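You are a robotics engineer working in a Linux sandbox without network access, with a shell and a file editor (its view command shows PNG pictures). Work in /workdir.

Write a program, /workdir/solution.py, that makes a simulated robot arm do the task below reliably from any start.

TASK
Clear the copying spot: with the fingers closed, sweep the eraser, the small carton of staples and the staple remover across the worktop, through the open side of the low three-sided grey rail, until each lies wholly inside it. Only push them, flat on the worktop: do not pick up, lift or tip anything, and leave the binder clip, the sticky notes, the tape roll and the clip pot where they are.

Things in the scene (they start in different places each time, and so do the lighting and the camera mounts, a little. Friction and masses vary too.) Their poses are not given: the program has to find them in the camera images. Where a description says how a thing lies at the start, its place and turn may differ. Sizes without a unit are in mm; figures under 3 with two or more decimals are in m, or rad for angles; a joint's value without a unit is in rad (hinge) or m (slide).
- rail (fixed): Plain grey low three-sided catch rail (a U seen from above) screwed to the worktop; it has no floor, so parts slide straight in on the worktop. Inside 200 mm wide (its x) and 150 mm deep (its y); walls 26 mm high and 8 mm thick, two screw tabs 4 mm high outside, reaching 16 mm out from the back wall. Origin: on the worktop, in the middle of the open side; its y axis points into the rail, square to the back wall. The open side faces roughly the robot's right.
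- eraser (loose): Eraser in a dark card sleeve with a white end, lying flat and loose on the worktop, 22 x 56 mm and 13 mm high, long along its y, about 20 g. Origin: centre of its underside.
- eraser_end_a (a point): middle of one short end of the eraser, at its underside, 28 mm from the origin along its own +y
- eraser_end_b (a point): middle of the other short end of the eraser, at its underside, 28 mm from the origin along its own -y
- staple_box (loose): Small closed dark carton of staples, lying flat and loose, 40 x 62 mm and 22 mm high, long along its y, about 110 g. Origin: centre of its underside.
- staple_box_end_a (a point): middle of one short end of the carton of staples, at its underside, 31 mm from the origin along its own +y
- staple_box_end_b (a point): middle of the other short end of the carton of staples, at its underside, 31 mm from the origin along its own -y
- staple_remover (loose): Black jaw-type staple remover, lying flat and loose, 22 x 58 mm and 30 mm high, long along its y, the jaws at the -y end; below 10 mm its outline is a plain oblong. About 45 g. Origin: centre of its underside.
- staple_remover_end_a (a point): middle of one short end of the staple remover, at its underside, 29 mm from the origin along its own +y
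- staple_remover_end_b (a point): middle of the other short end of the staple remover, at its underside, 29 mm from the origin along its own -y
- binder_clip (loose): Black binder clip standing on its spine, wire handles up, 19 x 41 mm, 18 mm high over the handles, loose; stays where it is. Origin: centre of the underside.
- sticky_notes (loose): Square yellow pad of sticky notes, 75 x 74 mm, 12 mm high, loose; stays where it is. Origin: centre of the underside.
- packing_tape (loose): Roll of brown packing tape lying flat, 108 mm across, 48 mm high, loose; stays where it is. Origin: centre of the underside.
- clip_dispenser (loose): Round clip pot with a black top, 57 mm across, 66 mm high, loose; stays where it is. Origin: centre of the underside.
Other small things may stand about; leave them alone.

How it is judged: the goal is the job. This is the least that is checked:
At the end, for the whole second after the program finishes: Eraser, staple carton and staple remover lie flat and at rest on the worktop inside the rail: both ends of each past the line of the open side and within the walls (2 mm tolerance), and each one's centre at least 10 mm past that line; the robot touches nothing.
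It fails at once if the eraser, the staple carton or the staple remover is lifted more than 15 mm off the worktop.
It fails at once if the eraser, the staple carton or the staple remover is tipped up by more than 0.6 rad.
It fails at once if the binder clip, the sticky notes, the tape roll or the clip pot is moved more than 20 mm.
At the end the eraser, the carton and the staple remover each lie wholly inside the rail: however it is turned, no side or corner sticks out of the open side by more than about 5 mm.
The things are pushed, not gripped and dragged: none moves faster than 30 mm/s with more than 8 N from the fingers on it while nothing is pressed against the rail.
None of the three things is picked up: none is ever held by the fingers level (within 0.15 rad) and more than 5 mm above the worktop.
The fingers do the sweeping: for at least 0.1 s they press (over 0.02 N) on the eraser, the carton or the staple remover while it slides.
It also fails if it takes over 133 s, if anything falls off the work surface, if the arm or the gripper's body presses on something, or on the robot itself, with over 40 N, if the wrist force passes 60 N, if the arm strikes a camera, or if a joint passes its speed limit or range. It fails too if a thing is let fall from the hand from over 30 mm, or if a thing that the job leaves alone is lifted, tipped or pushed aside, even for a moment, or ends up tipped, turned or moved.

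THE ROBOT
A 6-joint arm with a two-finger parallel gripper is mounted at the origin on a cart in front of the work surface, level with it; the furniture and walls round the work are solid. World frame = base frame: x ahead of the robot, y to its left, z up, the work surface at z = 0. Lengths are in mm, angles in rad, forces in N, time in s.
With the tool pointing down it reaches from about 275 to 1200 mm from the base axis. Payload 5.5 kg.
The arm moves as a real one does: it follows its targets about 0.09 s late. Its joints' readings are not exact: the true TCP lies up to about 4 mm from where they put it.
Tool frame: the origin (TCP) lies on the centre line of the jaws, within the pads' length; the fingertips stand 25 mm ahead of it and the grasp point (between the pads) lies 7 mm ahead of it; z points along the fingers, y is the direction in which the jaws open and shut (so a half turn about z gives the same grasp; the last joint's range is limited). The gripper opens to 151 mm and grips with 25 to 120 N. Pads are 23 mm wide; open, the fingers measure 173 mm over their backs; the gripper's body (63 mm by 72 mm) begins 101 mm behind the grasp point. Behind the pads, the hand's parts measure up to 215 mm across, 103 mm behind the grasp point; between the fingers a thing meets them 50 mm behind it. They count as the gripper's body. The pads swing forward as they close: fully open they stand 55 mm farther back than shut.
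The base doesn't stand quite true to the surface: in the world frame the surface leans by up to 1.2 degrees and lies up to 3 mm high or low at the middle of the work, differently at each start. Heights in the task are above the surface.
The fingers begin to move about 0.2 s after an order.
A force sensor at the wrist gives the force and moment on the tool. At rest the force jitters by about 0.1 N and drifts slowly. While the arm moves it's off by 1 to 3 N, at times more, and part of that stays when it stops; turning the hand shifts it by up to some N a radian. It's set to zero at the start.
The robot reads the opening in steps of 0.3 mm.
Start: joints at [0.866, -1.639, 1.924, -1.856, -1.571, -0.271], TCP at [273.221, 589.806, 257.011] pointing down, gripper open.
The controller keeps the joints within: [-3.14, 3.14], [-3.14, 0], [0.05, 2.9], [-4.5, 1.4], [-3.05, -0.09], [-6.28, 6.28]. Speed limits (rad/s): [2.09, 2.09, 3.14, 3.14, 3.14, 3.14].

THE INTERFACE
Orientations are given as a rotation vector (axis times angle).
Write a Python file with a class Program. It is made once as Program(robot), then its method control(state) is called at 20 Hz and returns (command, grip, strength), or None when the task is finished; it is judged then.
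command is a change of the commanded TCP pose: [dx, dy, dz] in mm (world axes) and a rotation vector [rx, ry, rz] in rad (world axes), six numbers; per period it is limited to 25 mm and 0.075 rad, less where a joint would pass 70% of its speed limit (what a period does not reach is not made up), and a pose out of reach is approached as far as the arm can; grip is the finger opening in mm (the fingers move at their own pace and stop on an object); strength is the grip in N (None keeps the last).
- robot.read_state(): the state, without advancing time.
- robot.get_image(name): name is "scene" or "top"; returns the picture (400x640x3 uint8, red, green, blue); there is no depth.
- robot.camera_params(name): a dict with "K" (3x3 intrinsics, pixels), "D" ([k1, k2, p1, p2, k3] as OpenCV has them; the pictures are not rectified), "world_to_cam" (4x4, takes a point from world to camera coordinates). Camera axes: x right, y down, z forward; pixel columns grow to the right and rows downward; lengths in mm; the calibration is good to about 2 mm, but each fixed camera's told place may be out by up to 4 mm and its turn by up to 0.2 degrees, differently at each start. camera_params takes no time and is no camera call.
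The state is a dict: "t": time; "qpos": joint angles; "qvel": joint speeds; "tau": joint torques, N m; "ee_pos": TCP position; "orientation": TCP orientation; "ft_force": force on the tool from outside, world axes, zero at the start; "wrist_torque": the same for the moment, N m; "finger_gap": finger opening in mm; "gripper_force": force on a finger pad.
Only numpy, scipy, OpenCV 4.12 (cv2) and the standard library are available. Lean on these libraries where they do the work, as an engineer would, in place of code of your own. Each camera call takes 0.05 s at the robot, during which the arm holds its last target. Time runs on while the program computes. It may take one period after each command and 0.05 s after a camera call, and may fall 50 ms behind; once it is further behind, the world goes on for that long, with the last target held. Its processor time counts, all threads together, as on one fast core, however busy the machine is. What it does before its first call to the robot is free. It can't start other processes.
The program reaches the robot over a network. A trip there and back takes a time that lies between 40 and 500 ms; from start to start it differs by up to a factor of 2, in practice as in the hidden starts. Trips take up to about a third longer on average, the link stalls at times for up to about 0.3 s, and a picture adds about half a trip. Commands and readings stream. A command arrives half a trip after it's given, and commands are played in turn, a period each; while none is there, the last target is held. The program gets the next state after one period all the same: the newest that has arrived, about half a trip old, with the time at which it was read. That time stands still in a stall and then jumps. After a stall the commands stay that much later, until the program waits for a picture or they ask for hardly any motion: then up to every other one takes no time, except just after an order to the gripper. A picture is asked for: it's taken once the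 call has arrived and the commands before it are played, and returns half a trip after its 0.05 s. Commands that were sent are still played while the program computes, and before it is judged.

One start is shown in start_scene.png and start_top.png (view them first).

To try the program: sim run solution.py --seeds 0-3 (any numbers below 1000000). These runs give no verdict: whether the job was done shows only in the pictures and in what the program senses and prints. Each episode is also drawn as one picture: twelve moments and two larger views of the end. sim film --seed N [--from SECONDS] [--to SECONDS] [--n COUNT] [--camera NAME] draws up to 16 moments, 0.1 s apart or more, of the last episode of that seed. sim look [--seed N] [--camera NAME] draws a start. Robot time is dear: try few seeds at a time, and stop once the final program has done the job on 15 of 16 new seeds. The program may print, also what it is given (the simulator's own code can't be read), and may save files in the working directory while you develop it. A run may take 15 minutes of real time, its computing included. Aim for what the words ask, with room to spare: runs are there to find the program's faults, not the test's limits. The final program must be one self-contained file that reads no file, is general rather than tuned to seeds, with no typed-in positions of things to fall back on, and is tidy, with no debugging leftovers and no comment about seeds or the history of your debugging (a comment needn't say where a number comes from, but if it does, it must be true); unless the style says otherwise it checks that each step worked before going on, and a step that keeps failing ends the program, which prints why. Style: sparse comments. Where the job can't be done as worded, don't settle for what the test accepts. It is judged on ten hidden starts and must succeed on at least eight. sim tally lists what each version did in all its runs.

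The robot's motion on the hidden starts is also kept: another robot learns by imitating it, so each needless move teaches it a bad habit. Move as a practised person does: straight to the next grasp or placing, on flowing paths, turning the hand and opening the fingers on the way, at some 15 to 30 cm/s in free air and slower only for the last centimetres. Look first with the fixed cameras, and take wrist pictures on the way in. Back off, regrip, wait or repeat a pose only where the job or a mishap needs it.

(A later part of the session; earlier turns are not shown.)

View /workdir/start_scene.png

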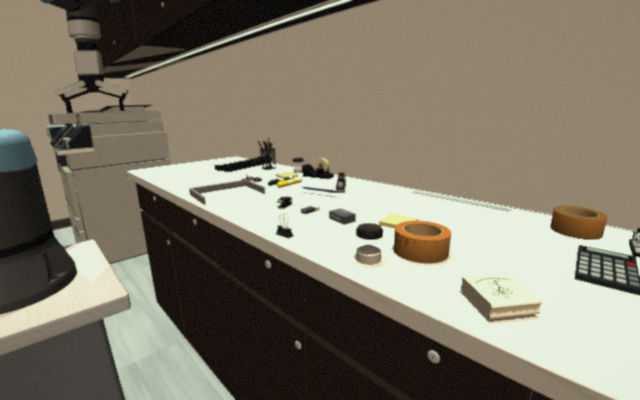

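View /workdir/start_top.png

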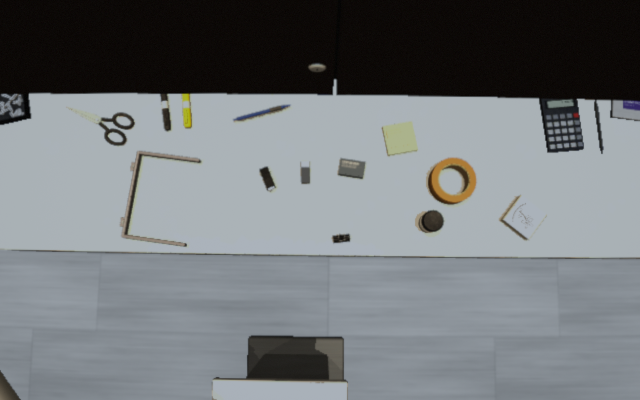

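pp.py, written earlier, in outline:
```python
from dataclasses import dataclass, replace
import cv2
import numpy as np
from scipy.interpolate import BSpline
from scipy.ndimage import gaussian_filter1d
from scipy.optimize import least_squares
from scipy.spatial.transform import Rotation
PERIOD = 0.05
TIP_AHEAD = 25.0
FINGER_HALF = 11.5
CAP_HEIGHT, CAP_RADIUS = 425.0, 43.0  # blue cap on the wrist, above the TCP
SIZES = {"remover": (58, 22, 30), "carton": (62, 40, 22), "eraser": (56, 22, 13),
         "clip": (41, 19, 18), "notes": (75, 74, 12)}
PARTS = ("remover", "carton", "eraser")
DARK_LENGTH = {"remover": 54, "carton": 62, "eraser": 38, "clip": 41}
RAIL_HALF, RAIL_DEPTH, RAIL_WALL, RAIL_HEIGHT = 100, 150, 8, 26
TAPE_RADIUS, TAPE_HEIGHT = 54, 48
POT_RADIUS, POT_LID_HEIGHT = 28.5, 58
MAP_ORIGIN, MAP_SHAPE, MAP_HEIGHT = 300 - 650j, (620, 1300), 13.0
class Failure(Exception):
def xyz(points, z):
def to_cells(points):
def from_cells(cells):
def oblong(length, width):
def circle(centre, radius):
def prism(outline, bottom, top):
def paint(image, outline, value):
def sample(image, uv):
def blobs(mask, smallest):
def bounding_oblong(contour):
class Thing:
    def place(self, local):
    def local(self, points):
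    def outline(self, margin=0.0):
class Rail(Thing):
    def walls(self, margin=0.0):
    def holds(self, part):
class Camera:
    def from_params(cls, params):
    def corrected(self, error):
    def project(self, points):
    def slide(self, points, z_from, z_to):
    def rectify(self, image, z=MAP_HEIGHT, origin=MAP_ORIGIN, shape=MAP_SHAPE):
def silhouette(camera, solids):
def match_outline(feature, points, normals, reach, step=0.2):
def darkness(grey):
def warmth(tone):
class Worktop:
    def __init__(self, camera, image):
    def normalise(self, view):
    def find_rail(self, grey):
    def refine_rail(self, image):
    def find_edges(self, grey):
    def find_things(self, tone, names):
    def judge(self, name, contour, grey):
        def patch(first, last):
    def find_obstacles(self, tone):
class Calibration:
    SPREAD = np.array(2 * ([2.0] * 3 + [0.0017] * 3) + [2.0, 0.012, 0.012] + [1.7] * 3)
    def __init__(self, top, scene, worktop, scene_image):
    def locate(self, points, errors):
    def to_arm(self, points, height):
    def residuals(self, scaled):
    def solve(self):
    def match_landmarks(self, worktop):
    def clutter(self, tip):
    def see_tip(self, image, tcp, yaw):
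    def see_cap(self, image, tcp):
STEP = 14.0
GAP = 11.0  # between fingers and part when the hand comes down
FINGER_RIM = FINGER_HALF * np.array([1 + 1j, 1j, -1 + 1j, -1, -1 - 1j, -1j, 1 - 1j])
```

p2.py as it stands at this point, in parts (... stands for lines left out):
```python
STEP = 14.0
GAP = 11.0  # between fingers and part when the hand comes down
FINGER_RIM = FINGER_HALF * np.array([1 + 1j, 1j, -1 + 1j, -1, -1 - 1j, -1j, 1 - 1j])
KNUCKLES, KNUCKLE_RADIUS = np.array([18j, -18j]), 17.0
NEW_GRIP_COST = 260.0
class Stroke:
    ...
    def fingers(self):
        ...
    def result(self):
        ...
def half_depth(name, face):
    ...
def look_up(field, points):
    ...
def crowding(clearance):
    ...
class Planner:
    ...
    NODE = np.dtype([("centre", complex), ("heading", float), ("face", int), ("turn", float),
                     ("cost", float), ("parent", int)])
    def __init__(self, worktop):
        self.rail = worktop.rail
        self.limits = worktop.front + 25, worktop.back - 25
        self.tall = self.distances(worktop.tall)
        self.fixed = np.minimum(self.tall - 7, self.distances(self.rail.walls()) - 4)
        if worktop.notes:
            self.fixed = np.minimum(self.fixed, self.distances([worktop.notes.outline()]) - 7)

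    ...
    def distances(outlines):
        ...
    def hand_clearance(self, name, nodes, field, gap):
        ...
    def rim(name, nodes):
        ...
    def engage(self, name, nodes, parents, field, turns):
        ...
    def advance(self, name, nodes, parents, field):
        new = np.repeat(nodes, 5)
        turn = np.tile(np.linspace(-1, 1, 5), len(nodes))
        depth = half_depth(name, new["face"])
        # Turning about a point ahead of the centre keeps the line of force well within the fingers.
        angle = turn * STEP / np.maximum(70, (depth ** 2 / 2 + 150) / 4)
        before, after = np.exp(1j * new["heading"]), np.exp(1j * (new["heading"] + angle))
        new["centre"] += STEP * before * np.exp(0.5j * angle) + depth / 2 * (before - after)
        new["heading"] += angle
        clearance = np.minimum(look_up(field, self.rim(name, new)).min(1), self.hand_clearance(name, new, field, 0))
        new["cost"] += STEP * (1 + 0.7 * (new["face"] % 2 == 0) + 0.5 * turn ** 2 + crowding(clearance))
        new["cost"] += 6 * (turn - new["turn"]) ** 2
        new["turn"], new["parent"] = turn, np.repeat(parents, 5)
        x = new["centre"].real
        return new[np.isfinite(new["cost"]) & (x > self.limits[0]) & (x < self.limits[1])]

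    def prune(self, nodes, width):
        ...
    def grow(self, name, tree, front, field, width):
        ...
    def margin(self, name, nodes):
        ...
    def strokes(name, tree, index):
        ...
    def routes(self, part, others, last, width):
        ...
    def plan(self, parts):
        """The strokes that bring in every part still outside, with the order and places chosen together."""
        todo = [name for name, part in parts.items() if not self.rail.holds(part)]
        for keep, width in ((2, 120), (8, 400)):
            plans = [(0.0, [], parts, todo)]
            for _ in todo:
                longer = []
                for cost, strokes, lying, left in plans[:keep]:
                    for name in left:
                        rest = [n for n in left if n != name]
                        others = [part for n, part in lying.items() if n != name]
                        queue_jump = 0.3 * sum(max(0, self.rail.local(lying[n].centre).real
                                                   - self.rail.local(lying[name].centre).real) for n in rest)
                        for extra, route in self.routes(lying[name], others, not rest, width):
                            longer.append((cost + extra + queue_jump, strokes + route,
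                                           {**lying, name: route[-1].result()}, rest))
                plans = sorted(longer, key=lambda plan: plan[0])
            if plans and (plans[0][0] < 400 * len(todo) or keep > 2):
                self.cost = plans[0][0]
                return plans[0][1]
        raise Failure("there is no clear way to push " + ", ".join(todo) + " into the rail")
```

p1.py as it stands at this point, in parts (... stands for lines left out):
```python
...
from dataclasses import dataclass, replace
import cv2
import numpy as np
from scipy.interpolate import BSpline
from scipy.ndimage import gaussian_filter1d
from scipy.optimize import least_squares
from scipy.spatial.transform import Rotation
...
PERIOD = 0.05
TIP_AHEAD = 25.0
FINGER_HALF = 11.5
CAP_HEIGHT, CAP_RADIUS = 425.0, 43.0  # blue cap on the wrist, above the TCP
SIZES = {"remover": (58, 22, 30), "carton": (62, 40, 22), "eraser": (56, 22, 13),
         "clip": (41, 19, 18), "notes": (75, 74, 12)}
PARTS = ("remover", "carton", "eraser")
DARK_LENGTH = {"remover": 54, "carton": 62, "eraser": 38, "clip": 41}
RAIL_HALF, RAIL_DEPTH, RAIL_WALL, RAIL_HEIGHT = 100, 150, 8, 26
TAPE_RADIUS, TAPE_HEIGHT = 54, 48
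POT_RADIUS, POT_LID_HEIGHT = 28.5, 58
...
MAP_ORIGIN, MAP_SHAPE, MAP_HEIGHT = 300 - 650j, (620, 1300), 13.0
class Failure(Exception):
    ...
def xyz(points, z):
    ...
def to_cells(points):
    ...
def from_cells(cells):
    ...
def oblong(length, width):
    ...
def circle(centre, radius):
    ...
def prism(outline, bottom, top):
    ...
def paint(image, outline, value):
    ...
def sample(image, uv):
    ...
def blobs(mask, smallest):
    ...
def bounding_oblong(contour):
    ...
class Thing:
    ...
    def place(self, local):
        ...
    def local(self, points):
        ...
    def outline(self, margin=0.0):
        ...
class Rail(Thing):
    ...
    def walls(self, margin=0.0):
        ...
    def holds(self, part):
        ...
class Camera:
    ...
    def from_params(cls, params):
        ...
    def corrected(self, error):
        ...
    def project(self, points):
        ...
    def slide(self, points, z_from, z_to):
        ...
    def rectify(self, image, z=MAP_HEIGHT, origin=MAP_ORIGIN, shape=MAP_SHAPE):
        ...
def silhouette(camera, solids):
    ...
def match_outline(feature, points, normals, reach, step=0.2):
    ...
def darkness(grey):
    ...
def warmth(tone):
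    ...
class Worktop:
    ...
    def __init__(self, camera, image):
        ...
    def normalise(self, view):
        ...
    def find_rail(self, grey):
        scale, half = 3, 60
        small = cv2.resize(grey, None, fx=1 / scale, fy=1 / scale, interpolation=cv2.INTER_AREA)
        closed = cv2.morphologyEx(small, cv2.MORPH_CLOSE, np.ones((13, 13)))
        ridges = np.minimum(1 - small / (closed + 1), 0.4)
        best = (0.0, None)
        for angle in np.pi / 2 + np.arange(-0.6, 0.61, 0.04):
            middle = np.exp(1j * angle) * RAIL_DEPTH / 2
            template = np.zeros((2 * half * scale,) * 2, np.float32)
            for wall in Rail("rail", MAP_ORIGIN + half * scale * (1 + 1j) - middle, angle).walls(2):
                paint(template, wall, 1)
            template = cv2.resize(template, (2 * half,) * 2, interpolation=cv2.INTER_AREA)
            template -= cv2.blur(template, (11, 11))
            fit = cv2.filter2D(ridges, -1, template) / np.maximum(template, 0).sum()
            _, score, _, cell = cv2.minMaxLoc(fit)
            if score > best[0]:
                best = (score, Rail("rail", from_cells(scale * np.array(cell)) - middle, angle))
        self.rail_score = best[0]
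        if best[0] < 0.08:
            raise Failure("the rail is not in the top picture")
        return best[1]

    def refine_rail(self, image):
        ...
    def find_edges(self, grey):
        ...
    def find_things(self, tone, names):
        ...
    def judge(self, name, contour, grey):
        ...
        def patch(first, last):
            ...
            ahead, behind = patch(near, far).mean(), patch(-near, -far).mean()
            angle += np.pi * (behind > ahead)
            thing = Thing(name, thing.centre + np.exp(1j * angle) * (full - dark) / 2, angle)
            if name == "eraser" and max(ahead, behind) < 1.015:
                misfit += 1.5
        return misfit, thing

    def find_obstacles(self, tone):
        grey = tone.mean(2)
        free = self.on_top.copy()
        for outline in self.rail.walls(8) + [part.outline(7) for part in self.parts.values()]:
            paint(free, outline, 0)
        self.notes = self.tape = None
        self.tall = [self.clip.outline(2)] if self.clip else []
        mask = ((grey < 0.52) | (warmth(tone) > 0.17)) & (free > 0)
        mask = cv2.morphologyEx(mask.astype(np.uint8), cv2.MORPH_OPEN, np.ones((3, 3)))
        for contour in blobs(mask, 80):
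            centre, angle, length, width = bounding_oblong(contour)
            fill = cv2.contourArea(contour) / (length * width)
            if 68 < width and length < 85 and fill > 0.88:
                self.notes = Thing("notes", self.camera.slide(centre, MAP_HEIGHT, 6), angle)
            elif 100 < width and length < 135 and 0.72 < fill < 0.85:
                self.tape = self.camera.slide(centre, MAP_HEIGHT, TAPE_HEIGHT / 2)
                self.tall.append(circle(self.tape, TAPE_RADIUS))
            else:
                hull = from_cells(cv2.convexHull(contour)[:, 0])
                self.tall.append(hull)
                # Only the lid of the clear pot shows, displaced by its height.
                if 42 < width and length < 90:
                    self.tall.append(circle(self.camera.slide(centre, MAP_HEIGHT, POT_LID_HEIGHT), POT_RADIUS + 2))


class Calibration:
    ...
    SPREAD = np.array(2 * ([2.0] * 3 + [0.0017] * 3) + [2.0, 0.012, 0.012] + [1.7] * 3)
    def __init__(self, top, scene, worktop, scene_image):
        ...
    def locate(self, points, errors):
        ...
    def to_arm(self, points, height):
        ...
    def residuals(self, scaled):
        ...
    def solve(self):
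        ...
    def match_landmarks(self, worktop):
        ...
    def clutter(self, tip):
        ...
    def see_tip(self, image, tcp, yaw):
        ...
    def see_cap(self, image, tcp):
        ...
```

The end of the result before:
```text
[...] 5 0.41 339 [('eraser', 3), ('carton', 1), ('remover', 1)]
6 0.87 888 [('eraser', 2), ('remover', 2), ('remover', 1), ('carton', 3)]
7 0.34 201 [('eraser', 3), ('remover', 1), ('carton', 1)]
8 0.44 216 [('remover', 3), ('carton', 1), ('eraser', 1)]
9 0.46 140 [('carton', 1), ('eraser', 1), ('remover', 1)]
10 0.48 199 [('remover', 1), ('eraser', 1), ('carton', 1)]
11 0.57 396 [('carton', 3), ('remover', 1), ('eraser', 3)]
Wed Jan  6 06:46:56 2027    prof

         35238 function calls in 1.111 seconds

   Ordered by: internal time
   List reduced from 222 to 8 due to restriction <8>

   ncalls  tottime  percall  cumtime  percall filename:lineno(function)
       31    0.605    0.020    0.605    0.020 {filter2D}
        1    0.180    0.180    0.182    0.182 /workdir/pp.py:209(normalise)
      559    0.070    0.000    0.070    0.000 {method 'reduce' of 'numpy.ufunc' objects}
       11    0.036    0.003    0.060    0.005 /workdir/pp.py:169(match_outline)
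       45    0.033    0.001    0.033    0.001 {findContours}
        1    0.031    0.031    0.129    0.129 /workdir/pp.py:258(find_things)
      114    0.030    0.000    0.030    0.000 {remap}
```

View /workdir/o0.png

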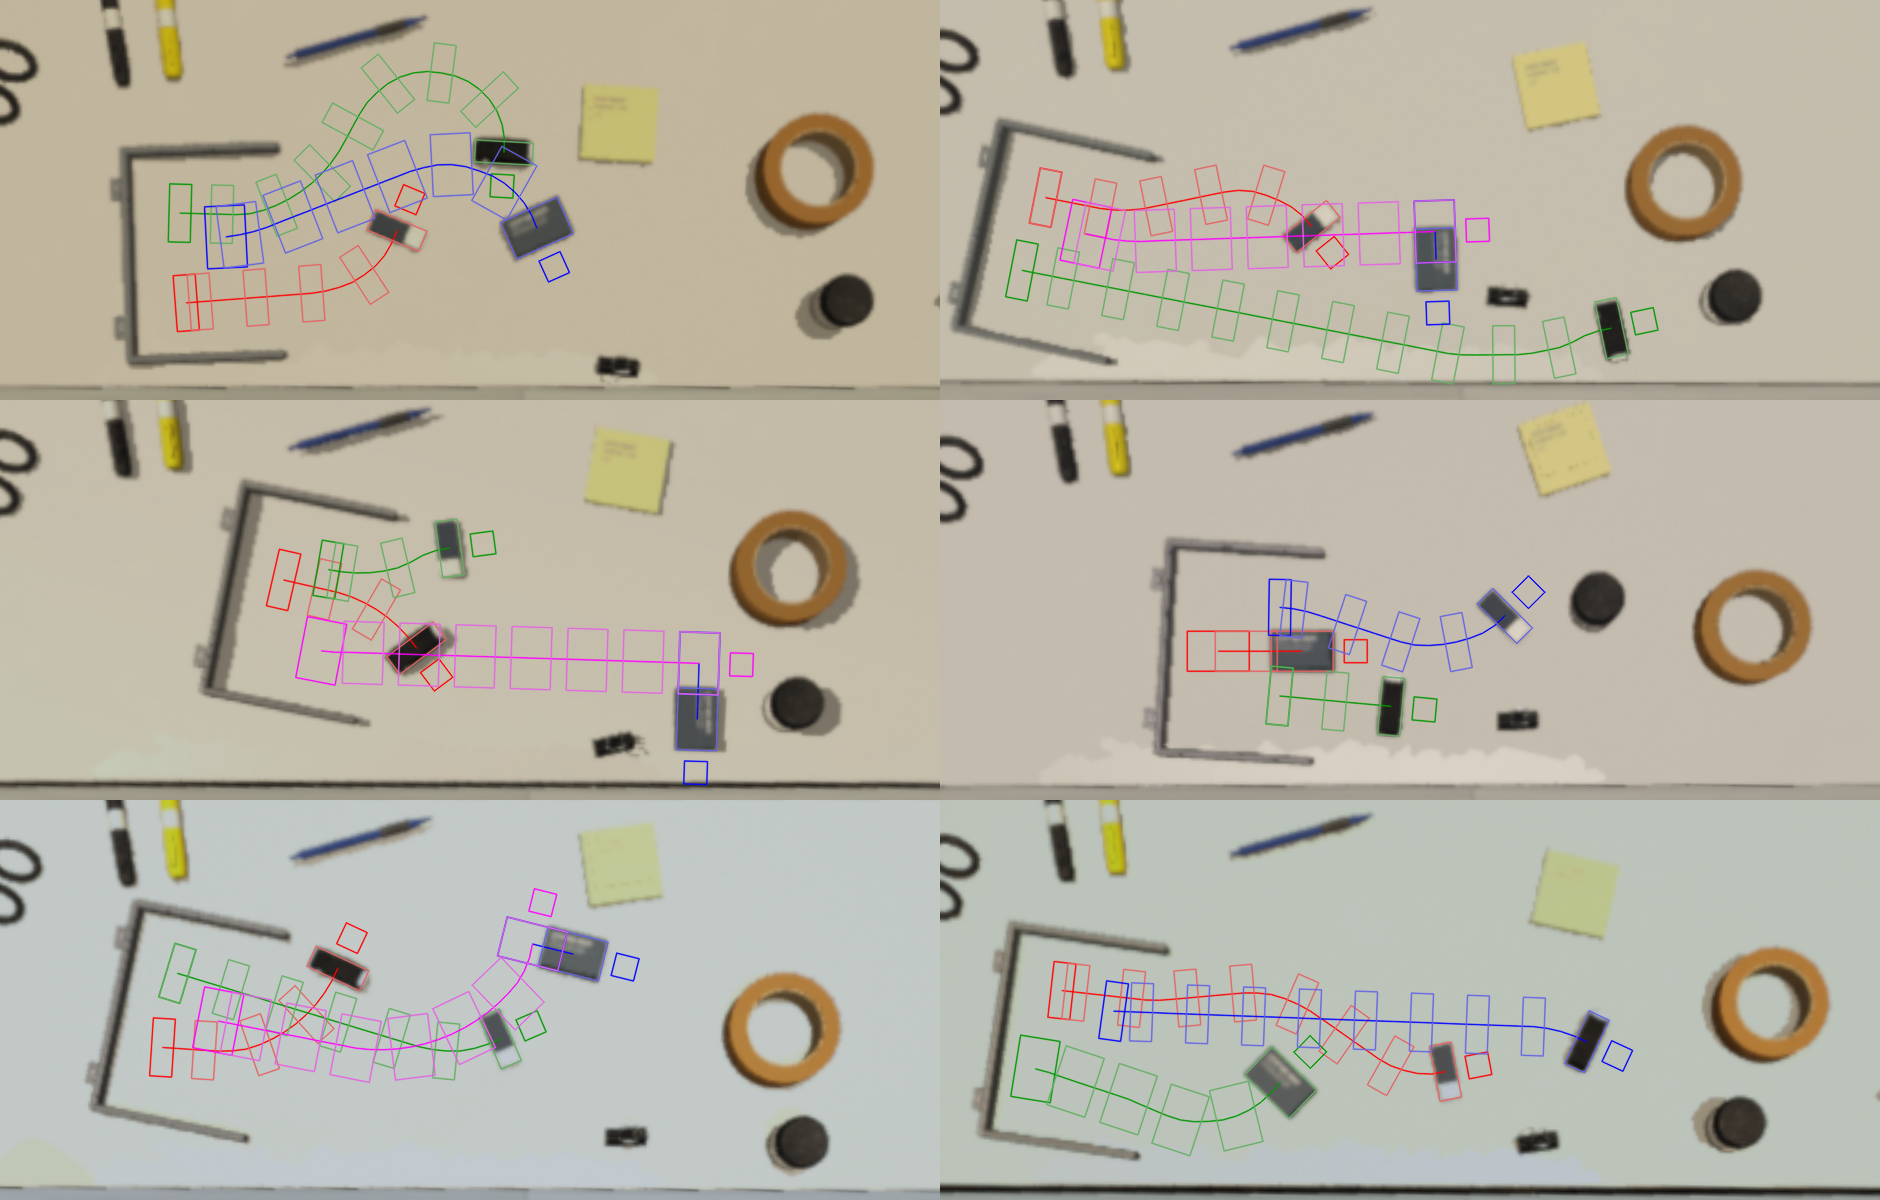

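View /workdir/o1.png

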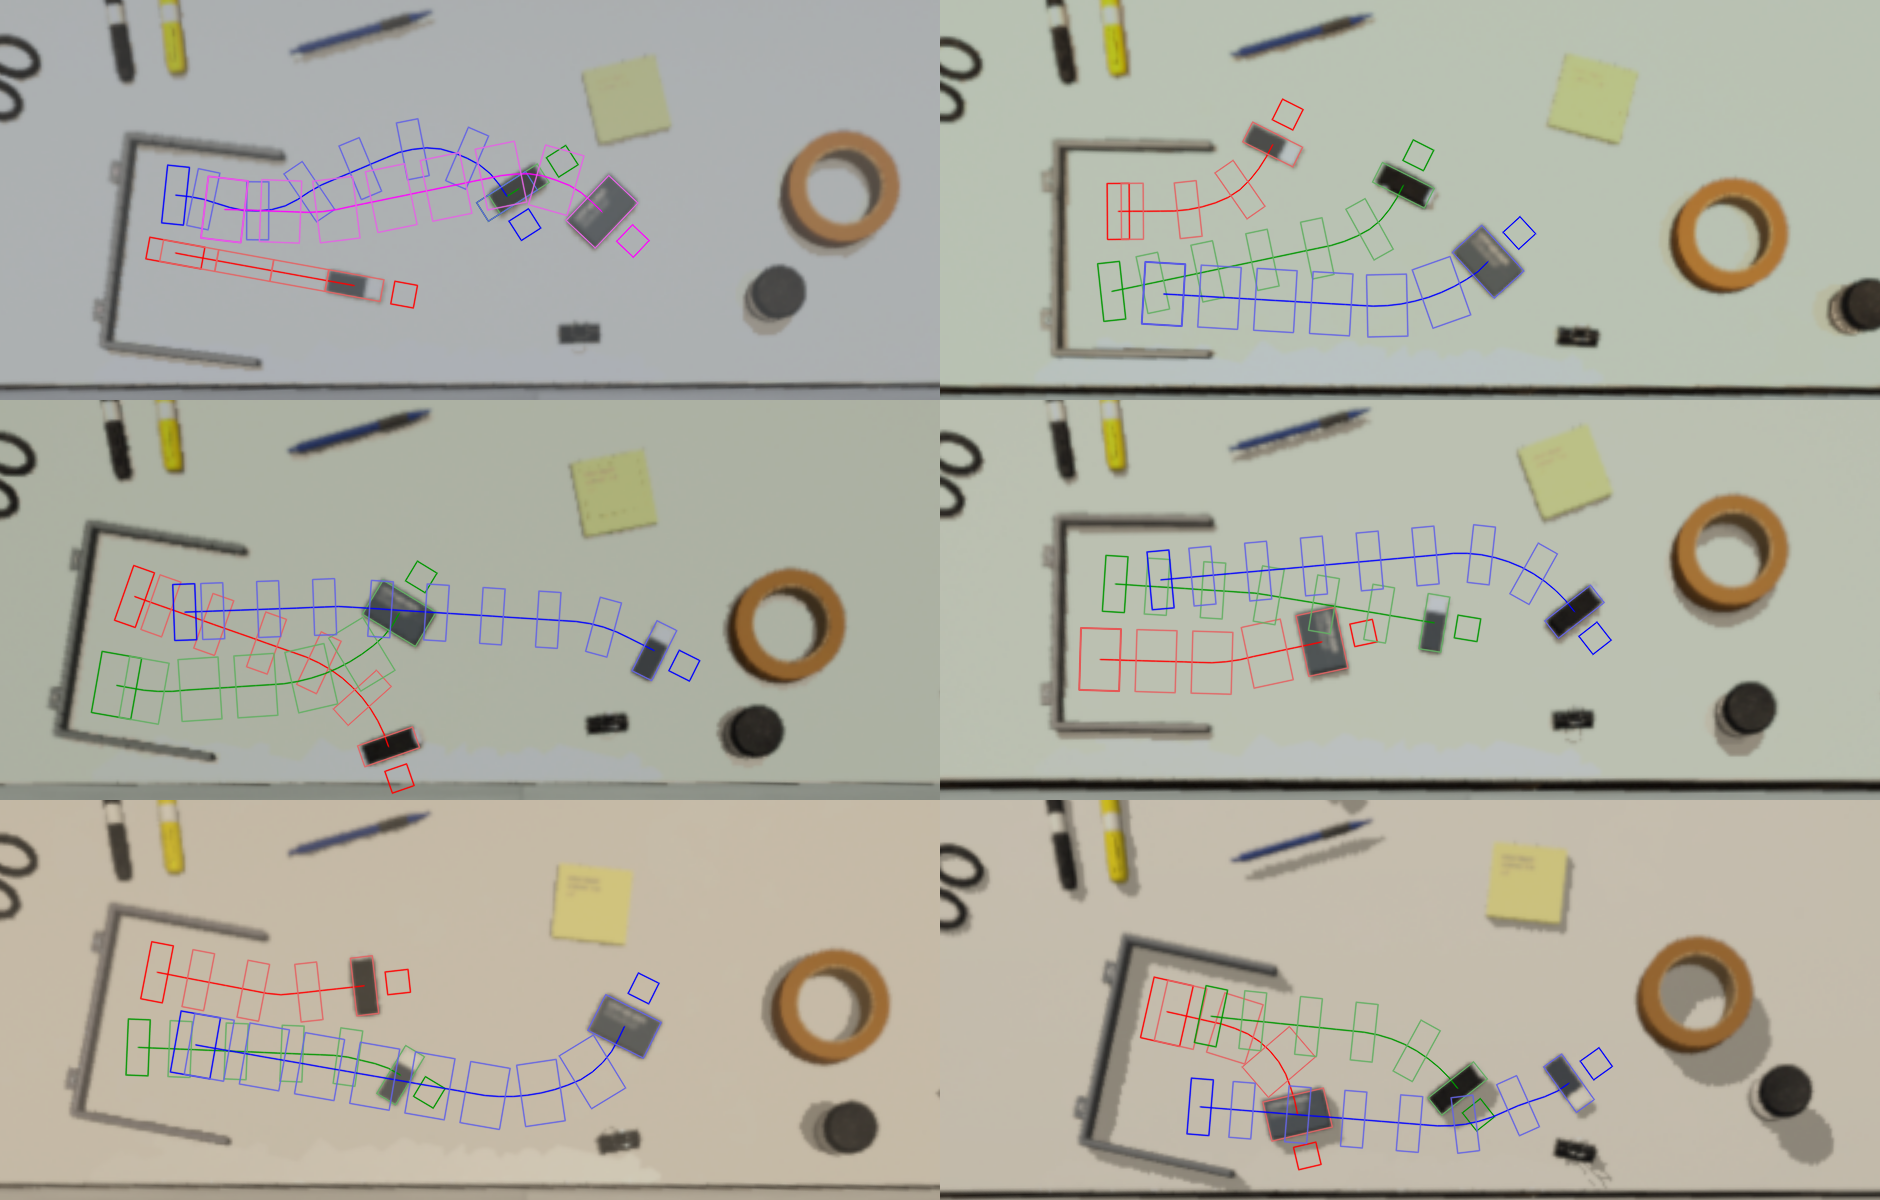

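```bash
cd /workdir; python3 - <<'E'
s=open('p2.py').read()
s=s.replace("""        self.limits = worktop.front + 25, worktop.back - 25
""","""        self.front, self.back = worktop.front, worktop.back
""")
s=s.replace("""        x = new["centre"].real
        return new[np.isfinite(new["cost"]) & (x > self.limits[0]) & (x < self.limits[1])]""","""        x = new["centre"].real
        new["cost"] += STEP * crowding((np.minimum(x - self.front, self.back - x) - 20) / 3)
        return new[np.isfinite(new["cost"])]""")
s=s.replace("((2, 120), (8, 400))","((3, 120), (9, 400))").replace("keep > 2","keep > 3")
open('p2.py','w').write(s)
s=open('p1.py').read()
s=s.replace("scale, half = 3, 60","scale, half = 4, 38").replace("np.ones((13, 13))","np.ones((11, 11))").replace("-0.6, 0.61, 0.04","-0.6, 0.61, 0.05").replace("(template, (11, 11))","(template, (9, 9))")
s=s.replace("    def find_obstacles(","""    def look_again(self, image):
        tone = self.normalise(self.camera.rectify(image))
        return self.find_things(tone, PARTS)

    def find_obstacles(""")
open('p1.py','w').write(s)
E
cat > p3.py <<'E'


TIP_HEIGHT = {"remover": 7.0, "carton": 8.0, "eraser": 6.0}
HOVER, LOW_FLIGHT, HIGH_FLIGHT = 45.0, 60.0, 100.0  # fingertip heights
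FLY_SPEED, PUSH_SPEED, TOUCH_SPEED, TURN_SPEED, ACCELERATION = 280.0, 130.0, 45.0, 1.2, 600.0
FORCE_LIMIT = 18.0


def resample(path, spacing=1.0):
    """Even out the rows of a path whose first columns are x, y, z and yaw."""
    steps = np.linalg.norm(np.diff(path[:, :4], axis=0) * (1, 1, 1, 30), axis=1)
    along = np.r_[0, np.cumsum(steps)]
    even = np.linspace(0, along[-1], int(along[-1] / spacing) + 2)
    return np.column_stack([np.interp(even, along, column) for column in path.T])


def rounded(path, radius):
    path = resample(path)
    pad = 5 * radius
    padded = np.pad(path, ((pad, pad), (0, 0)), "reflect", reflect_type="odd")
    return gaussian_filter1d(padded, radius, axis=0)[pad:-pad]


def timed(path):
    """One pose a period along rows of (x, y, z, yaw, top speed), from rest to rest."""
    steps = np.linalg.norm(np.diff(path[:, :4], axis=0) * (1, 1, 1, 30), axis=1) + 1e-9
    along = np.r_[0, np.cumsum(steps)]
    slope = np.gradient(path[:, :4], along, axis=0)
    bend = np.linalg.norm(np.gradient(slope[:, :3], along, axis=0), axis=1)
    limit = np.minimum.reduce([path[:, 4], TURN_SPEED / (np.abs(slope[:, 3]) + 1e-9),
                               np.sqrt(1.5 * ACCELERATION / (bend + 1e-9))]) ** 2
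    limit[[0, -1]] = 0
    ramp = 2 * ACCELERATION * along
    speed = np.sqrt(np.maximum(0, np.minimum(np.minimum.accumulate(limit - ramp) + ramp,
                                             np.minimum.accumulate((limit + ramp)[::-1])[::-1] - ramp)))
    times = np.r_[0, np.cumsum(2 * steps / (speed[1:] + speed[:-1] + 1e-6))]
    ticks = np.linspace(0, times[-1], int(times[-1] / PERIOD) + 2)[1:]
    return np.column_stack([np.interp(ticks, times, column) for column in path[:, :4].T])


class Program:
    def __init__(self, robot):
        self.robot = robot
        self.script = self.run()
        self.retreat = 0j

    def control(self, state):
        self.state = state
        try:
            return next(self.script), 0.0, 60.0
        except StopIteration:
            print("done: all three parts lie inside the rail")
        except Failure as failure:
            print("stopped:", failure)
        return None

    def run(self):
        tool_x = Rotation.from_rotvec(self.state["orientation"]).apply((1, 0, 0))
        self.home_yaw = np.arctan2(tool_x[1], tool_x[0])
        self.pose = np.r_[self.state["ee_pos"], self.home_yaw]
        top, scene = (Camera.from_params(self.robot.camera_params(name)) for name in ("top", "scene"))
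        self.worktop = Worktop(top, self.robot.get_image("top"))
        self.parts = self.all_three(self.worktop.parts)
        self.calibration = Calibration(top, scene, self.worktop, self.robot.get_image("scene"))
        self.planner = Planner(self.worktop)
        for _ in range(4):
            yield from self.sweep(self.planner.plan(self.parts))
            yield from self.withdraw()
            self.parts = self.all_three(self.worktop.look_again(self.robot.get_image("top")))
            outside = [name for name, part in self.parts.items() if not self.worktop.rail.holds(part)]
            if not outside:
                return
            print("still outside the rail:", ", ".join(outside))
        raise Failure("the pushes keep leaving something outside the rail")

    @staticmethod
    def all_three(parts):
        missing = [name for name in PARTS if name not in parts]
        if missing:
            raise Failure("cannot find the " + " or the ".join(missing))
        return parts

    def sweep(self, strokes):
        """Carry out the strokes, breaking off as soon as one has not gone to plan."""
        previous = None
        for stroke in strokes:
            yaws = self.choose_yaws(stroke)
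            hover = self.choose_hover(stroke)
            yield from self.fly(np.r_[self.tcp(self.set_down(stroke), hover)[0], yaws[0]])
            if not self.check(stroke, previous):
                return
            if not (yield from self.push(stroke, yaws)):
                print("the fingers met something firm while pushing the", stroke.name)
                return
            self.parts[stroke.name] = stroke.result()
            previous = stroke.name

    def check(self, stroke, previous):
        """From above the next stroke: refine the calibration and see that the last push worked."""
        tcp, yaw = self.pose[:3].copy(), self.pose[3]
        image = self.robot.get_image("top")
        self.calibration.see_cap(image, tcp)
        self.calibration.see_tip(self.robot.get_image("scene"), tcp, yaw)
        self.calibration.solve()
        if not self.calibration.tips:
            raise Failure("the scene camera cannot see the fingertips, so their height is not known")
        if previous:
            for name, part in self.worktop.look_again(image).items():
                if abs(part.centre - self.parts[name].centre) > 12:
                    print("the", name, "is not where it should be")
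                    return False
        return True

    def tcp(self, points, tip_height):
        return self.calibration.to_arm(points, tip_height + TIP_AHEAD)

    @staticmethod
    def set_down(stroke):
        return stroke.fingers()[0] - GAP * np.exp(1j * stroke.headings[0])

    def choose_yaws(self, stroke):
        options = [stroke.headings + k * np.pi for k in range(-6, 7)]
        return min((yaws for yaws in options if np.abs(yaws - self.home_yaw).max() < 4.5),
                   key=lambda yaws: abs(yaws[0] - self.pose[3]))

    def choose_hover(self, stroke):
        """A height at which the scene camera sees the fingertips against a plain background."""
        point = self.set_down(stroke)
        return min(np.arange(HOVER, HIGH_FLIGHT + 1, 5),
                   key=lambda h: self.calibration.clutter(self.calibration.to_arm(point, h)) + h / 1000)

    def fly(self, goal):
        """Arch over whatever stands between here and the goal."""
        start, end = complex(*self.pose[:2]) + self.retreat, complex(*goal[:2])
        crowded = look_up(self.planner.tall, np.linspace(start, end, 60)).min() < 55
        height = max(self.tcp(end, HIGH_FLIGHT if crowded else LOW_FLIGHT)[0, 2], goal[2])
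        corner = (end - start) * min(0.5, 70 / (abs(end - start) + 1e-6))
        points = [self.pose[:3]]
        if self.pose[2] < height:
            points += [xyz(start, self.pose[2] + 2), xyz(start, height), xyz(start + corner, height)]
        points += [xyz(end - corner, height), xyz(end, height), goal[:3]]
        knots = np.r_[0, 0, np.linspace(0, 1, len(points) - 1), 1, 1]
        curve = BSpline(knots, np.array(points), 2)(np.linspace(0, 1, 300))
        path = resample(np.column_stack([curve, np.zeros(300), np.full(300, FLY_SPEED)]))
        # The hand turns only once the fingers are above the parts.
        turning = path[:, 2] >= min(self.tcp(start, 35)[0, 2], goal[2] - 1)
        path[:, 3] = self.pose[3] + (goal[3] - self.pose[3]) * np.cumsum(turning) / turning.sum()
        self.retreat = 0j
        yield from self.follow(rounded(path, 3))
        for _ in range(4):
            yield np.zeros(6)

    def push(self, stroke, yaws):
        points = np.r_[self.set_down(stroke), stroke.fingers()]
        speeds = np.full(len(points), PUSH_SPEED)
        speeds[:2] = TOUCH_SPEED
        level = np.column_stack([self.tcp(points, TIP_HEIGHT[stroke.name]), np.r_[yaws[0], yaws], speeds])
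        above = np.r_[level[0, :2], level[0, 2] + 22, yaws[0], 150]
        path = rounded(np.vstack([np.r_[self.pose, 150], above, level]), 4)
        free = yield from self.follow(path, guarded=True)
        heading = stroke.headings[-1] + self.pose[3] - yaws[-1]
        self.retreat = -10 * np.exp(1j * heading)
        return free

    def withdraw(self):
        """Leave the worktop by its front edge, which clears the top camera's view."""
        point = complex(self.worktop.front - 80, self.pose[1])
        yield from self.fly(np.r_[self.tcp(point, LOW_FLIGHT)[0], self.pose[3]])

    def follow(self, path, guarded=False):
        rest = np.array(self.state["ft_force"])
        for pose in timed(path):
            if guarded and np.linalg.norm(self.state["ft_force"] - rest) > FORCE_LIMIT:
                yield from self.back_out(path)
                return False
            yield self.step_to(pose)
        return True

    def back_out(self, path):
        """Return along the path to a little before the place where the arm was held up."""
        sent = np.linalg.norm(path[:, :3] - self.pose[:3], axis=1).argmin()
        held = np.linalg.norm(path[:, :3] - self.state["ee_pos"], axis=1).argmin()
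        for pose in path[max(held - 8, 0):sent + 1][::-4, :4]:
            yield self.step_to(pose)

    def step_to(self, pose):
        change, self.pose = pose - self.pose, pose
        return np.r_[change[:3], 0, 0, change[3]]
E
cat > dev.py <<'E'


import pickle as _pk, os as _os
TOUCH=True
class _Rob:
    def __init__(s,r,o): s.r=r;s.o=o
    def camera_params(s,n): return s.r.camera_params(n)
    def read_state(s): return s.r.read_state()
    def get_image(s,n):
        im=s.r.get_image(n);s.o.rec['im'].append((n,im,s.o.pose.copy(),dict(getattr(s.o,'parts',{})) and {k:(v.centre,v.angle) for k,v in s.o.parts.items()}));return im
_Base=Program
class Program(_Base):
    def __init__(s,robot):
        super().__init__(_Rob(robot,s));s.rec={'im':[],'log':[],'touch':[],'P':{n:robot.camera_params(n) for n in('top','scene')},'strokes':[]}
        s.id='%.0f'%abs(s.rec['P']['top']['world_to_cam'][0,3]*1000);print('id',s.id)
    def save(s): _pk.dump(s.rec,open(f'runs/{s.id}.pkl','wb'))
    def control(s,st):
        c=super().control(st);s.rec['log'].append(np.r_[st['t'],st['ee_pos'],st['ft_force'],s.pose,st['qpos'][5]])
        if c is None:s.save()
        return c
    def push(s,stroke,yaws):
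        c=s.calibration
        print('t=%.1f push'%s.state['t'],stroke.name,stroke.face,'len',14*len(stroke.centres),'tips',len(c.tips),'caps',len(c.caps),'at',s.pose.round(1),'corr',(s.tcp(s.set_down(stroke),0)[0]-xyz(s.set_down(stroke),25)).round(1))
        s.rec['strokes'].append((stroke.name,stroke.face,stroke.centres,stroke.headings));s.save()
        return (yield from super().push(stroke,yaws))
    def all_three(s,parts):
        if hasattr(s,'parts'):
            for n,p in parts.items():
                e=s.parts[n];d=e.local(p.centre)
                print('   ',n,'err along %.1f across %.1f deg %.1f margin %.0f'%(d.real,d.imag,np.degrees((p.angle-e.angle+np.pi/2)%np.pi-np.pi/2),s.worktop.rail.local(p.outline()).real.min()))
        return _Base.all_three(parts)
    def run(s):
        yield from super().run()
        print('finished at %.1f'%s.state['t']);s.save()
        if not TOUCH:return
        for pt in (s.worktop.rail.place(-30),s.set_down(Stroke(*s.rec['strokes'][-1]))+25j):
            goal=s.tcp(pt,5)[0]
            yield from s.fly(np.r_[goal+(0,0,30),s.pose[3]])
            yield from s.follow(resample(np.array([np.r_[s.pose,40],np.r_[goal,s.pose[3],40]])))
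            for _ in range(20): yield np.zeros(6)
            f0=s.state['ft_force'][2]
            while s.state['ft_force'][2]-f0<1.5 and s.pose[2]>goal[2]-12: yield s.step_to(s.pose-(0,0,.05,0))
            z=s.state['ee_pos'][2];print('touch',np.round(pt),'true-est %.1f'%(z-goal[2]+5));s.rec['touch'].append((goal[0],goal[1],z-25));s.save()
            yield s.step_to(s.pose+(0,0,1.5,0))
E
mkdir -p runs; cat > mk.sh <<'E'
cat p1.py p2.py p3.py > pp.py; cat pp.py dev.py > devrun.py
E
sh mk.sh; sim run devrun.py --seeds 0-1
```

```text
seed 0: ran (73.53 s, 2.9 s of it while the program computed)
  peaks (forces smoothed over 0.04 s; joint_speed as a share of its limit): {'wrist_N': 14.58, 'joint_speed': 0.38}
  printed:
    id 82001
    t=5.5 push eraser 1 len 294 tips 1 caps 1 at [576.6  28.   71.4   0.7] corr [1.1 1.  3.1]
    t=12.6 push carton 0 len 28 tips 2 caps 2 at [517.8 -77.3 101.9   0. ] corr [0.8 0.6 1.9]
    the remover is not where it should be
        remover err along -4.1 across 0.0 deg 0.0 margin -507
        carton err along 3.1 across -0.0 deg -0.1 margin -322
        eraser err along 3.1 across 2.8 deg 2.5 margin 87
    still outside the rail: remover, carton
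    t=23.5 push carton 1 len 434 tips 4 caps 4 at [ 591.  -118.5   76.7   -1.5] corr [ 0.6 -0.1  1.9]
    the remover is not where it should be
        remover err along 0.0 across 0.0 deg -0.2 margin -507
        carton err along -0.1 across 1.6 deg 0.5 margin 86
        eraser err along 0.0 across -0.1 deg -0.7 margin 87
    still outside the rail: remover
    t=36.9 push remover 2 len 140 tips 6 caps 6 at [ 447.5 -264.4  125.4   -2.9] corr [ 0.6 -1.3  0.5]
    the remover is not where it should be
        remover err along -4.2 across 0.5 deg 0.3 margin -440
        carton err along 0.0 across -0.0 deg 0.0 margin 86
        eraser err along -0.0 across 0.1 deg 0.7 margin 87
    still outside the rail: remover
    t=49.0 push remover 1 len 490 tips 8 caps 8 at [ 632.3 -238.    70.7   -1.2] corr [ 1.1 -1.   0.8]
        remover err along -4.7 across 1.2 deg -0.9 margin 34
        carton err along 0.0 across -0.0 deg -0.0 margin 86
        eraser err along 0.0 across -0.1 deg -0.7 margin 87
    finished at 56.8
    touch (564+199j) true-est 2.2
    touch (631-212j) true-est 2.5
    done: all three parts lie inside the rail
seed 1: ran (37.0 s, 0.98 s of it while the program computed)
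  peaks (forces smoothed over 0.04 s; joint_speed as a share of its limit): {'wrist_N': 9.91, 'joint_speed': 0.5}
  printed:
    id 87686
    t=4.4 push eraser 3 len 252 tips 1 caps 1 at [ 6.332e+02  6.900e+00  6.900e+01 -4.000e-01] corr [ 8.5 -2.4 -2.2]
    t=10.2 push remover 1 len 448 tips 2 caps 2 at [ 6.522e+02 -8.520e+01  8.260e+01 -1.000e-01] corr [ 8.9 -2.6 -2.2]
    t=18.4 push carton 3 len 364 tips 3 caps 3 at [ 5.712e+02 -1.375e+02  8.880e+01  4.000e-01] corr [ 8.3 -3.1 -1.2]
        remover err along 7.8 across 2.4 deg 0.9 margin 89
        carton err along -5.4 across -3.0 deg -0.4 margin 37
        eraser err along 1.4 across -3.0 deg 0.0 margin 88
    finished at 25.1
    touch (579+108j) true-est 3.9
    touch (563-110j) true-est 4.2
    done: all three parts lie inside the rail
seed 0 drawn, picture: /workdir/pics/film_16_0.png
seed 1 drawn, picture: /workdir/pics/film_16_1.png
2 run
```

```bash
cd /workdir; cat > t3.py <<'E'
import os,sys;os.system('sh mk.sh')
from pp import *
import pickle,glob
np.set_printoptions(suppress=True,precision=2,linewidth=170)
def crop(im,pts,h=24,z=6):
    c=np.rint(pts.mean(0)).astype(int);im=np.pad(im,((h,h),(h,h),(0,0)))
    s=cv2.resize(im[c[1]:c[1]+2*h,c[0]:c[0]+2*h],None,fx=z,fy=z,interpolation=cv2.INTER_CUBIC)
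    for u in pts: cv2.circle(s,tuple(((u-c+h+.5)*z).astype(int)),1,(255,0,0),-1)
    return s
A=[];B=[]
for f in (['runs/%s.pkl'%a for a in sys.argv[1:]] or sorted(glob.glob('runs/*.pkl'),key=os.path.getmtime)):
    d=pickle.load(open(f,'rb'));top,sc=[Camera.from_params(d['P'][n]) for n in('top','scene')]
    w=Worktop(top,d['im'][0][1]);c=Calibration(top,sc,w,d['im'][1][1]);print(f)
    for n,im,pose,_ in d['im'][2:]:
        if n=='top':
            if pose[0]>400:c.see_cap(im,pose[:3]);A.append(crop(im,c.capdbg[0],40,3.6))
        else:
            c.see_tip(im,pose[:3],pose[3]);B.append(crop(im,c.tipdbg[0],16,9));c.solve();e=c.errors
            print(' ',pose.round(),'cap %.2f tip %.2f'%(c.capdbg[1],c.tipdbg[1]),'h err',np.array([t[2]-c.to_arm(complex(*t[:2]),0)[0,2] for t in d['touch']]))
    print(' tips',np.array([sc.corrected(e[6:12]).project(p+e[15:])[0]-u for p,u in c.tips]).T.tolist().__repr__() if 0 else np.array([sc.corrected(e[6:12]).project(p+e[15:])[0]-u for p,u in c.tips]).T)
    print(' caps',np.array([top.corrected(e[:6]).project(p+e[15:])[0]-u for p,u in c.caps]).T);print(' ',e/c.SPREAD)
L=[x for p in zip(A,B) for x in p][:24];L+=[L[0]*0]*(-len(L)%6)
cv2.imwrite('o0.png',np.vstack([np.hstack(L[i:i+6]) for i in range(0,len(L),6)])[...,::-1])
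E
OPENBLAS_NUM_THREADS=1 python3 t3.py
```

View /workdir/o0.png

```text
runs/87686.pkl
  [633.   7.  69.  -0.] cap 0.40 tip 0.42 h err [4.15 4.54]
  [652. -85.  83.  -0.] cap 0.37 tip 0.36 h err [3.95 4.29]
  [ 571. -137.   89.    0.] cap 0.45 tip 0.36 h err [3.96 4.28]
 tips [[ 0.02 -0.26 -0.12]
 [ 0.14 -0.09  0.1 ]]
 caps [[-0.29  0.3   1.19]
 [-0.51 -0.94 -0.09]]
  [ 1.97 -1.02  0.86  0.07  0.82 -0.14 -0.49  0.47 -0.03  0.09  0.14 -0.09 -0.74 -0.99 -0.   -1.25  0.47 -0.07]
runs/82001.pkl
  [577.  28.  71.   1.] cap 0.47 tip 0.32 h err [2.84 3.69]
  [518. -77. 102.   0.] cap 0.42 tip 0.32 h err [2.83 3.63]
  [ 588. -118.   76.   -1.] cap 0.52 tip 0.33 h err [2.58 3.24]
  [ 591. -118.   77.   -1.] cap 0.51 tip 0.32 h err [2.41 2.99]
  [ 448. -264.  125.   -3.] cap 0.43 tip 0.31 h err [2.31 2.89]
  [ 448. -264.  125.   -3.] cap 0.42 tip 0.30 h err [2.25 2.84]
  [ 628. -239.   76.   -1.] cap 0.51 tip 0.38 h err [2.21 2.67]
  [ 632. -238.   71.   -1.] cap 0.51 tip 0.36 h err [2.18 2.56]
 tips [[ 0.13 -0.23 -0.12 -0.18 -0.04 -0.08 -0.23 -0.  ]
 [ 0.01  0.24  0.03 -0.04  0.08  0.07 -0.07 -0.25]]
 caps [[-0.79  0.25  0.15  0.05  0.61  0.52  0.36  0.2 ]
 [-0.33  0.1  -0.06 -0.14 -0.27 -0.37 -0.13 -0.42]]
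  [ 0.92 -1.11  1.62 -0.95 -1.05 -1.06 -0.48  0.49 -1.29  1.33  0.03  0.36  1.21 -0.08  0.97 -0.37  0.54 -1.31]
```

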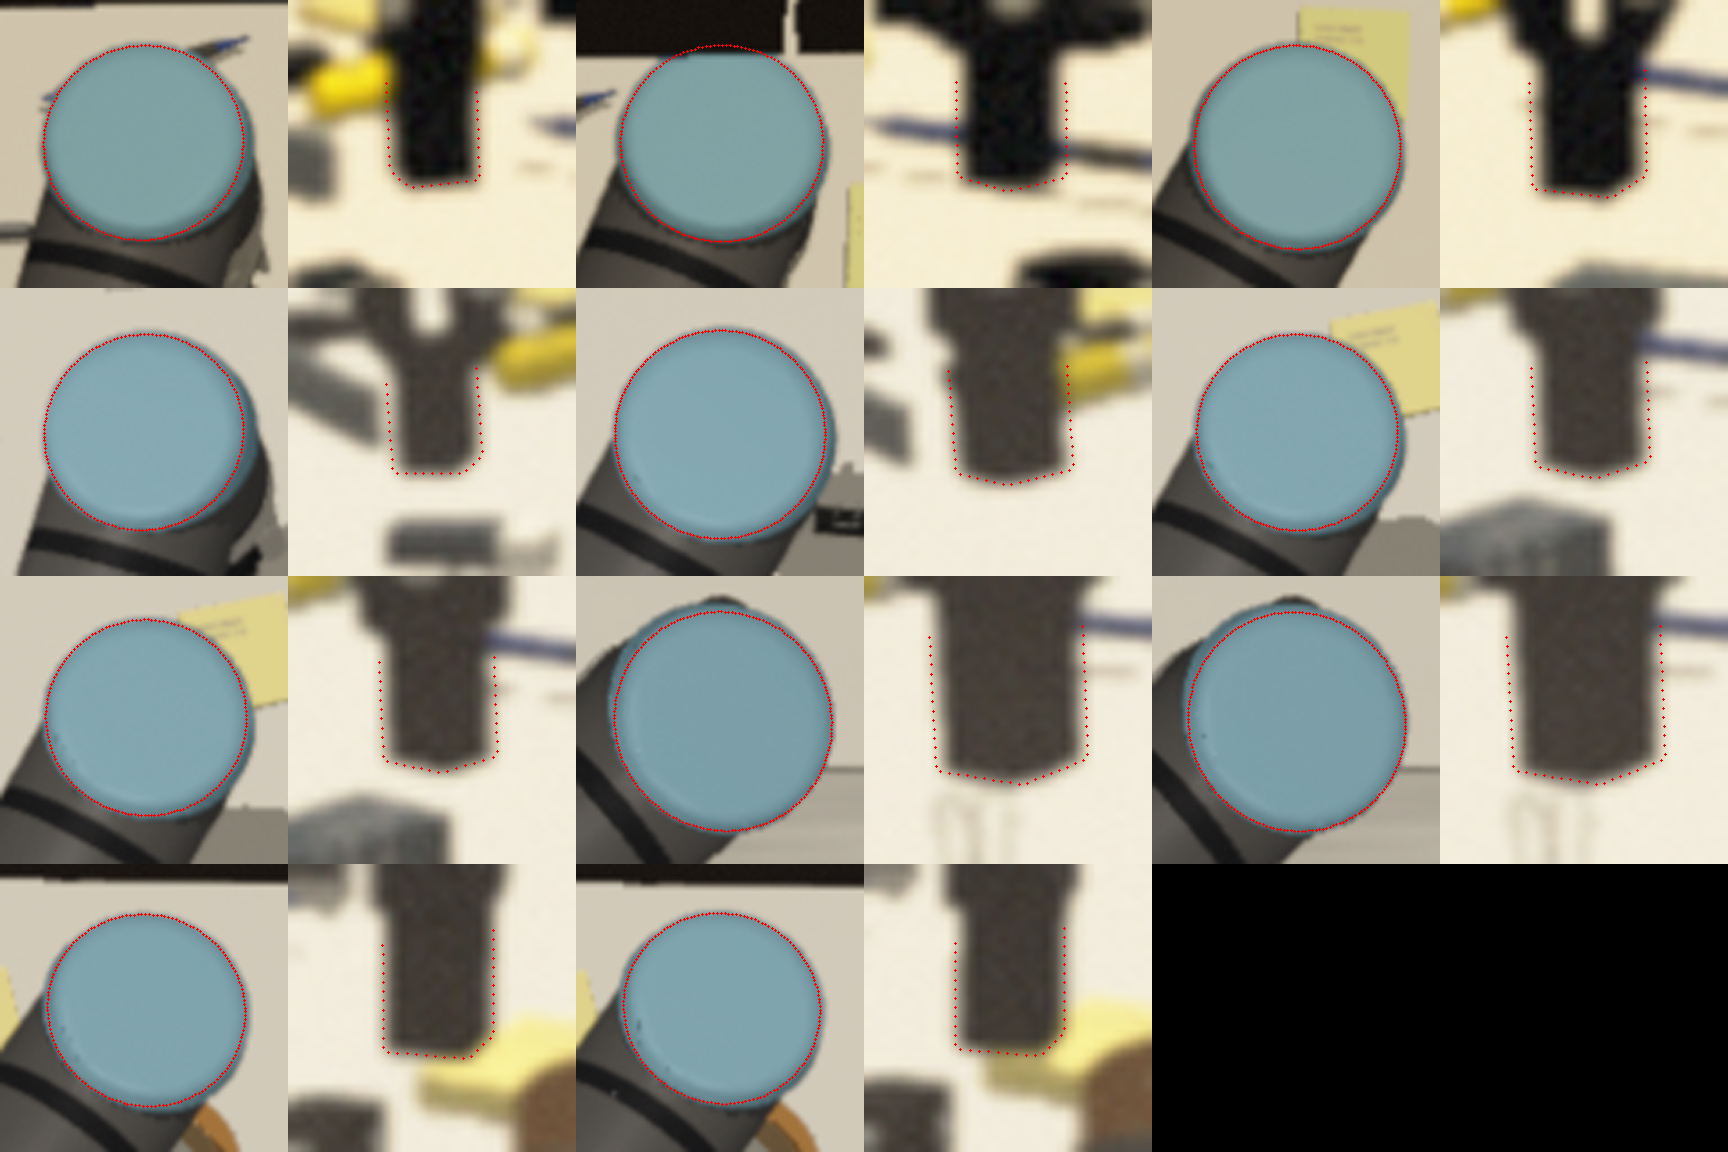

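```bash
cd /workdir; cat > t4.py <<'E'
from pp import *
import pickle,glob
from scipy.optimize import minimize
np.set_printoptions(suppress=True,precision=2,linewidth=170)
caps=[];tips=[]
for f in glob.glob('runs/*.pkl'):
    d=pickle.load(open(f,'rb'));top,sc=[Camera.from_params(d['P'][n]) for n in('top','scene')]
    w=Worktop(top,d['im'][0][1]);c=Calibration(top,sc,w,d['im'][1][1])
    for n,im,pose,_ in d['im'][2:]:
        if n=='top':
            if pose[0]>400:caps.append((f,top,im,pose))
        else: tips.append((sc,np.clip(1-(im/c.white).mean(2)/np.maximum(c.backdrop.mean(2),.55),0,1).astype('f'),pose))
log,im,P=pickle.load(open('e1.pkl','rb'))
for k in 'cdefg':caps.append(('runs/82001.pkl',Camera.from_params(P['top']),im[k][0],im[k][2]['ee_pos']))
F=[np.clip((x[2][...,2].astype('f')-x[2][...,0])/40,-1,1) for x in caps]
def fit(p,H=425):
    o=[]
    for (f,cam,im,pose),ft in zip(caps,F):
        rim=np.vstack([xyz(circle(0,p[0]),0),xyz(circle(0,p[1]),-p[2])])+pose[:3]+(0,0,H)
        s,sc=match_outline(ft,*silhouette(cam,[rim]),7,.5);pt,n=silhouette(cam,[rim]);s2,sc=match_outline(ft,pt+s,n,.6,.1);o.append((*(s+s2),sc))
    return np.array(o)
r=minimize(lambda p:-fit(p)[:,2].mean(),[42,45,18],method='Nelder-Mead',options=dict(maxfev=70));print(r.x,r.fun,fit([43,43,0])[:,2].mean())
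names=np.array([c[0] for c in caps])
for H in (410,415,420,425,430):
    o=fit(r.x,H);print(H,[(o[names==n,:2].mean(0),o[names==n,:2].std(0)) for n in sorted(set(names))])
for a in (9.5,10.5,11.5):
  for b in (8.5,9.5,10.5,11.5):
    S=[]
    for cam,ft,pose in tips:
        p,n=silhouette(cam,[prism(np.exp(1j*pose[3])*oblong(2*a,2*b),0,30)+pose[:3]-(0,0,25)]);k=n[:,1]>-.5
        S.append(match_outline(ft,p[k],n[k],5,.2)[1])
    print(a,b,round(np.mean(S),3),end=' | ')
  print()
E
OPENBLAS_NUM_THREADS=1 python3 t4.py
```

```text
[35.36 45.51 18.66] -0.7746821045875549 0.57575965
410 [(array([-0.94, -2.75], dtype=float32), array([2.57, 1.06], dtype=float32)), (array([-2.4 ,  0.67], dtype=float32), array([0.79, 0.52], dtype=float32))]
415 [(array([-0.79, -2.12], dtype=float32), array([1.89, 0.79], dtype=float32)), (array([-2.37,  1.43], dtype=float32), array([0.52, 0.4 ], dtype=float32))]
420 [(array([-0.65, -1.45], dtype=float32), array([1.19, 0.58], dtype=float32)), (array([-2.23,  2.23], dtype=float32), array([0.29, 0.34], dtype=float32))]
425 [(array([-0.5 , -0.78], dtype=float32), array([0.51, 0.45], dtype=float32)), (array([-2.17,  3.03], dtype=float32), array([0.25, 0.29], dtype=float32))]
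430 [(array([-0.36, -0.08], dtype=float32), array([0.42, 0.43], dtype=float32)), (array([-2.07,  3.9 ], dtype=float32), array([0.46, 0.22], dtype=float32))]
9.5 8.5 0.342 | 9.5 9.5 0.367 | 9.5 10.5 0.378 | 9.5 11.5 0.373 | 
10.5 8.5 0.372 | 10.5 9.5 0.387 | 10.5 10.5 0.385 | 10.5 11.5 0.367 | 
11.5 8.5 0.386 | 11.5 9.5 0.387 | 11.5 10.5 0.372 | 11.5 11.5 0.344 |
```

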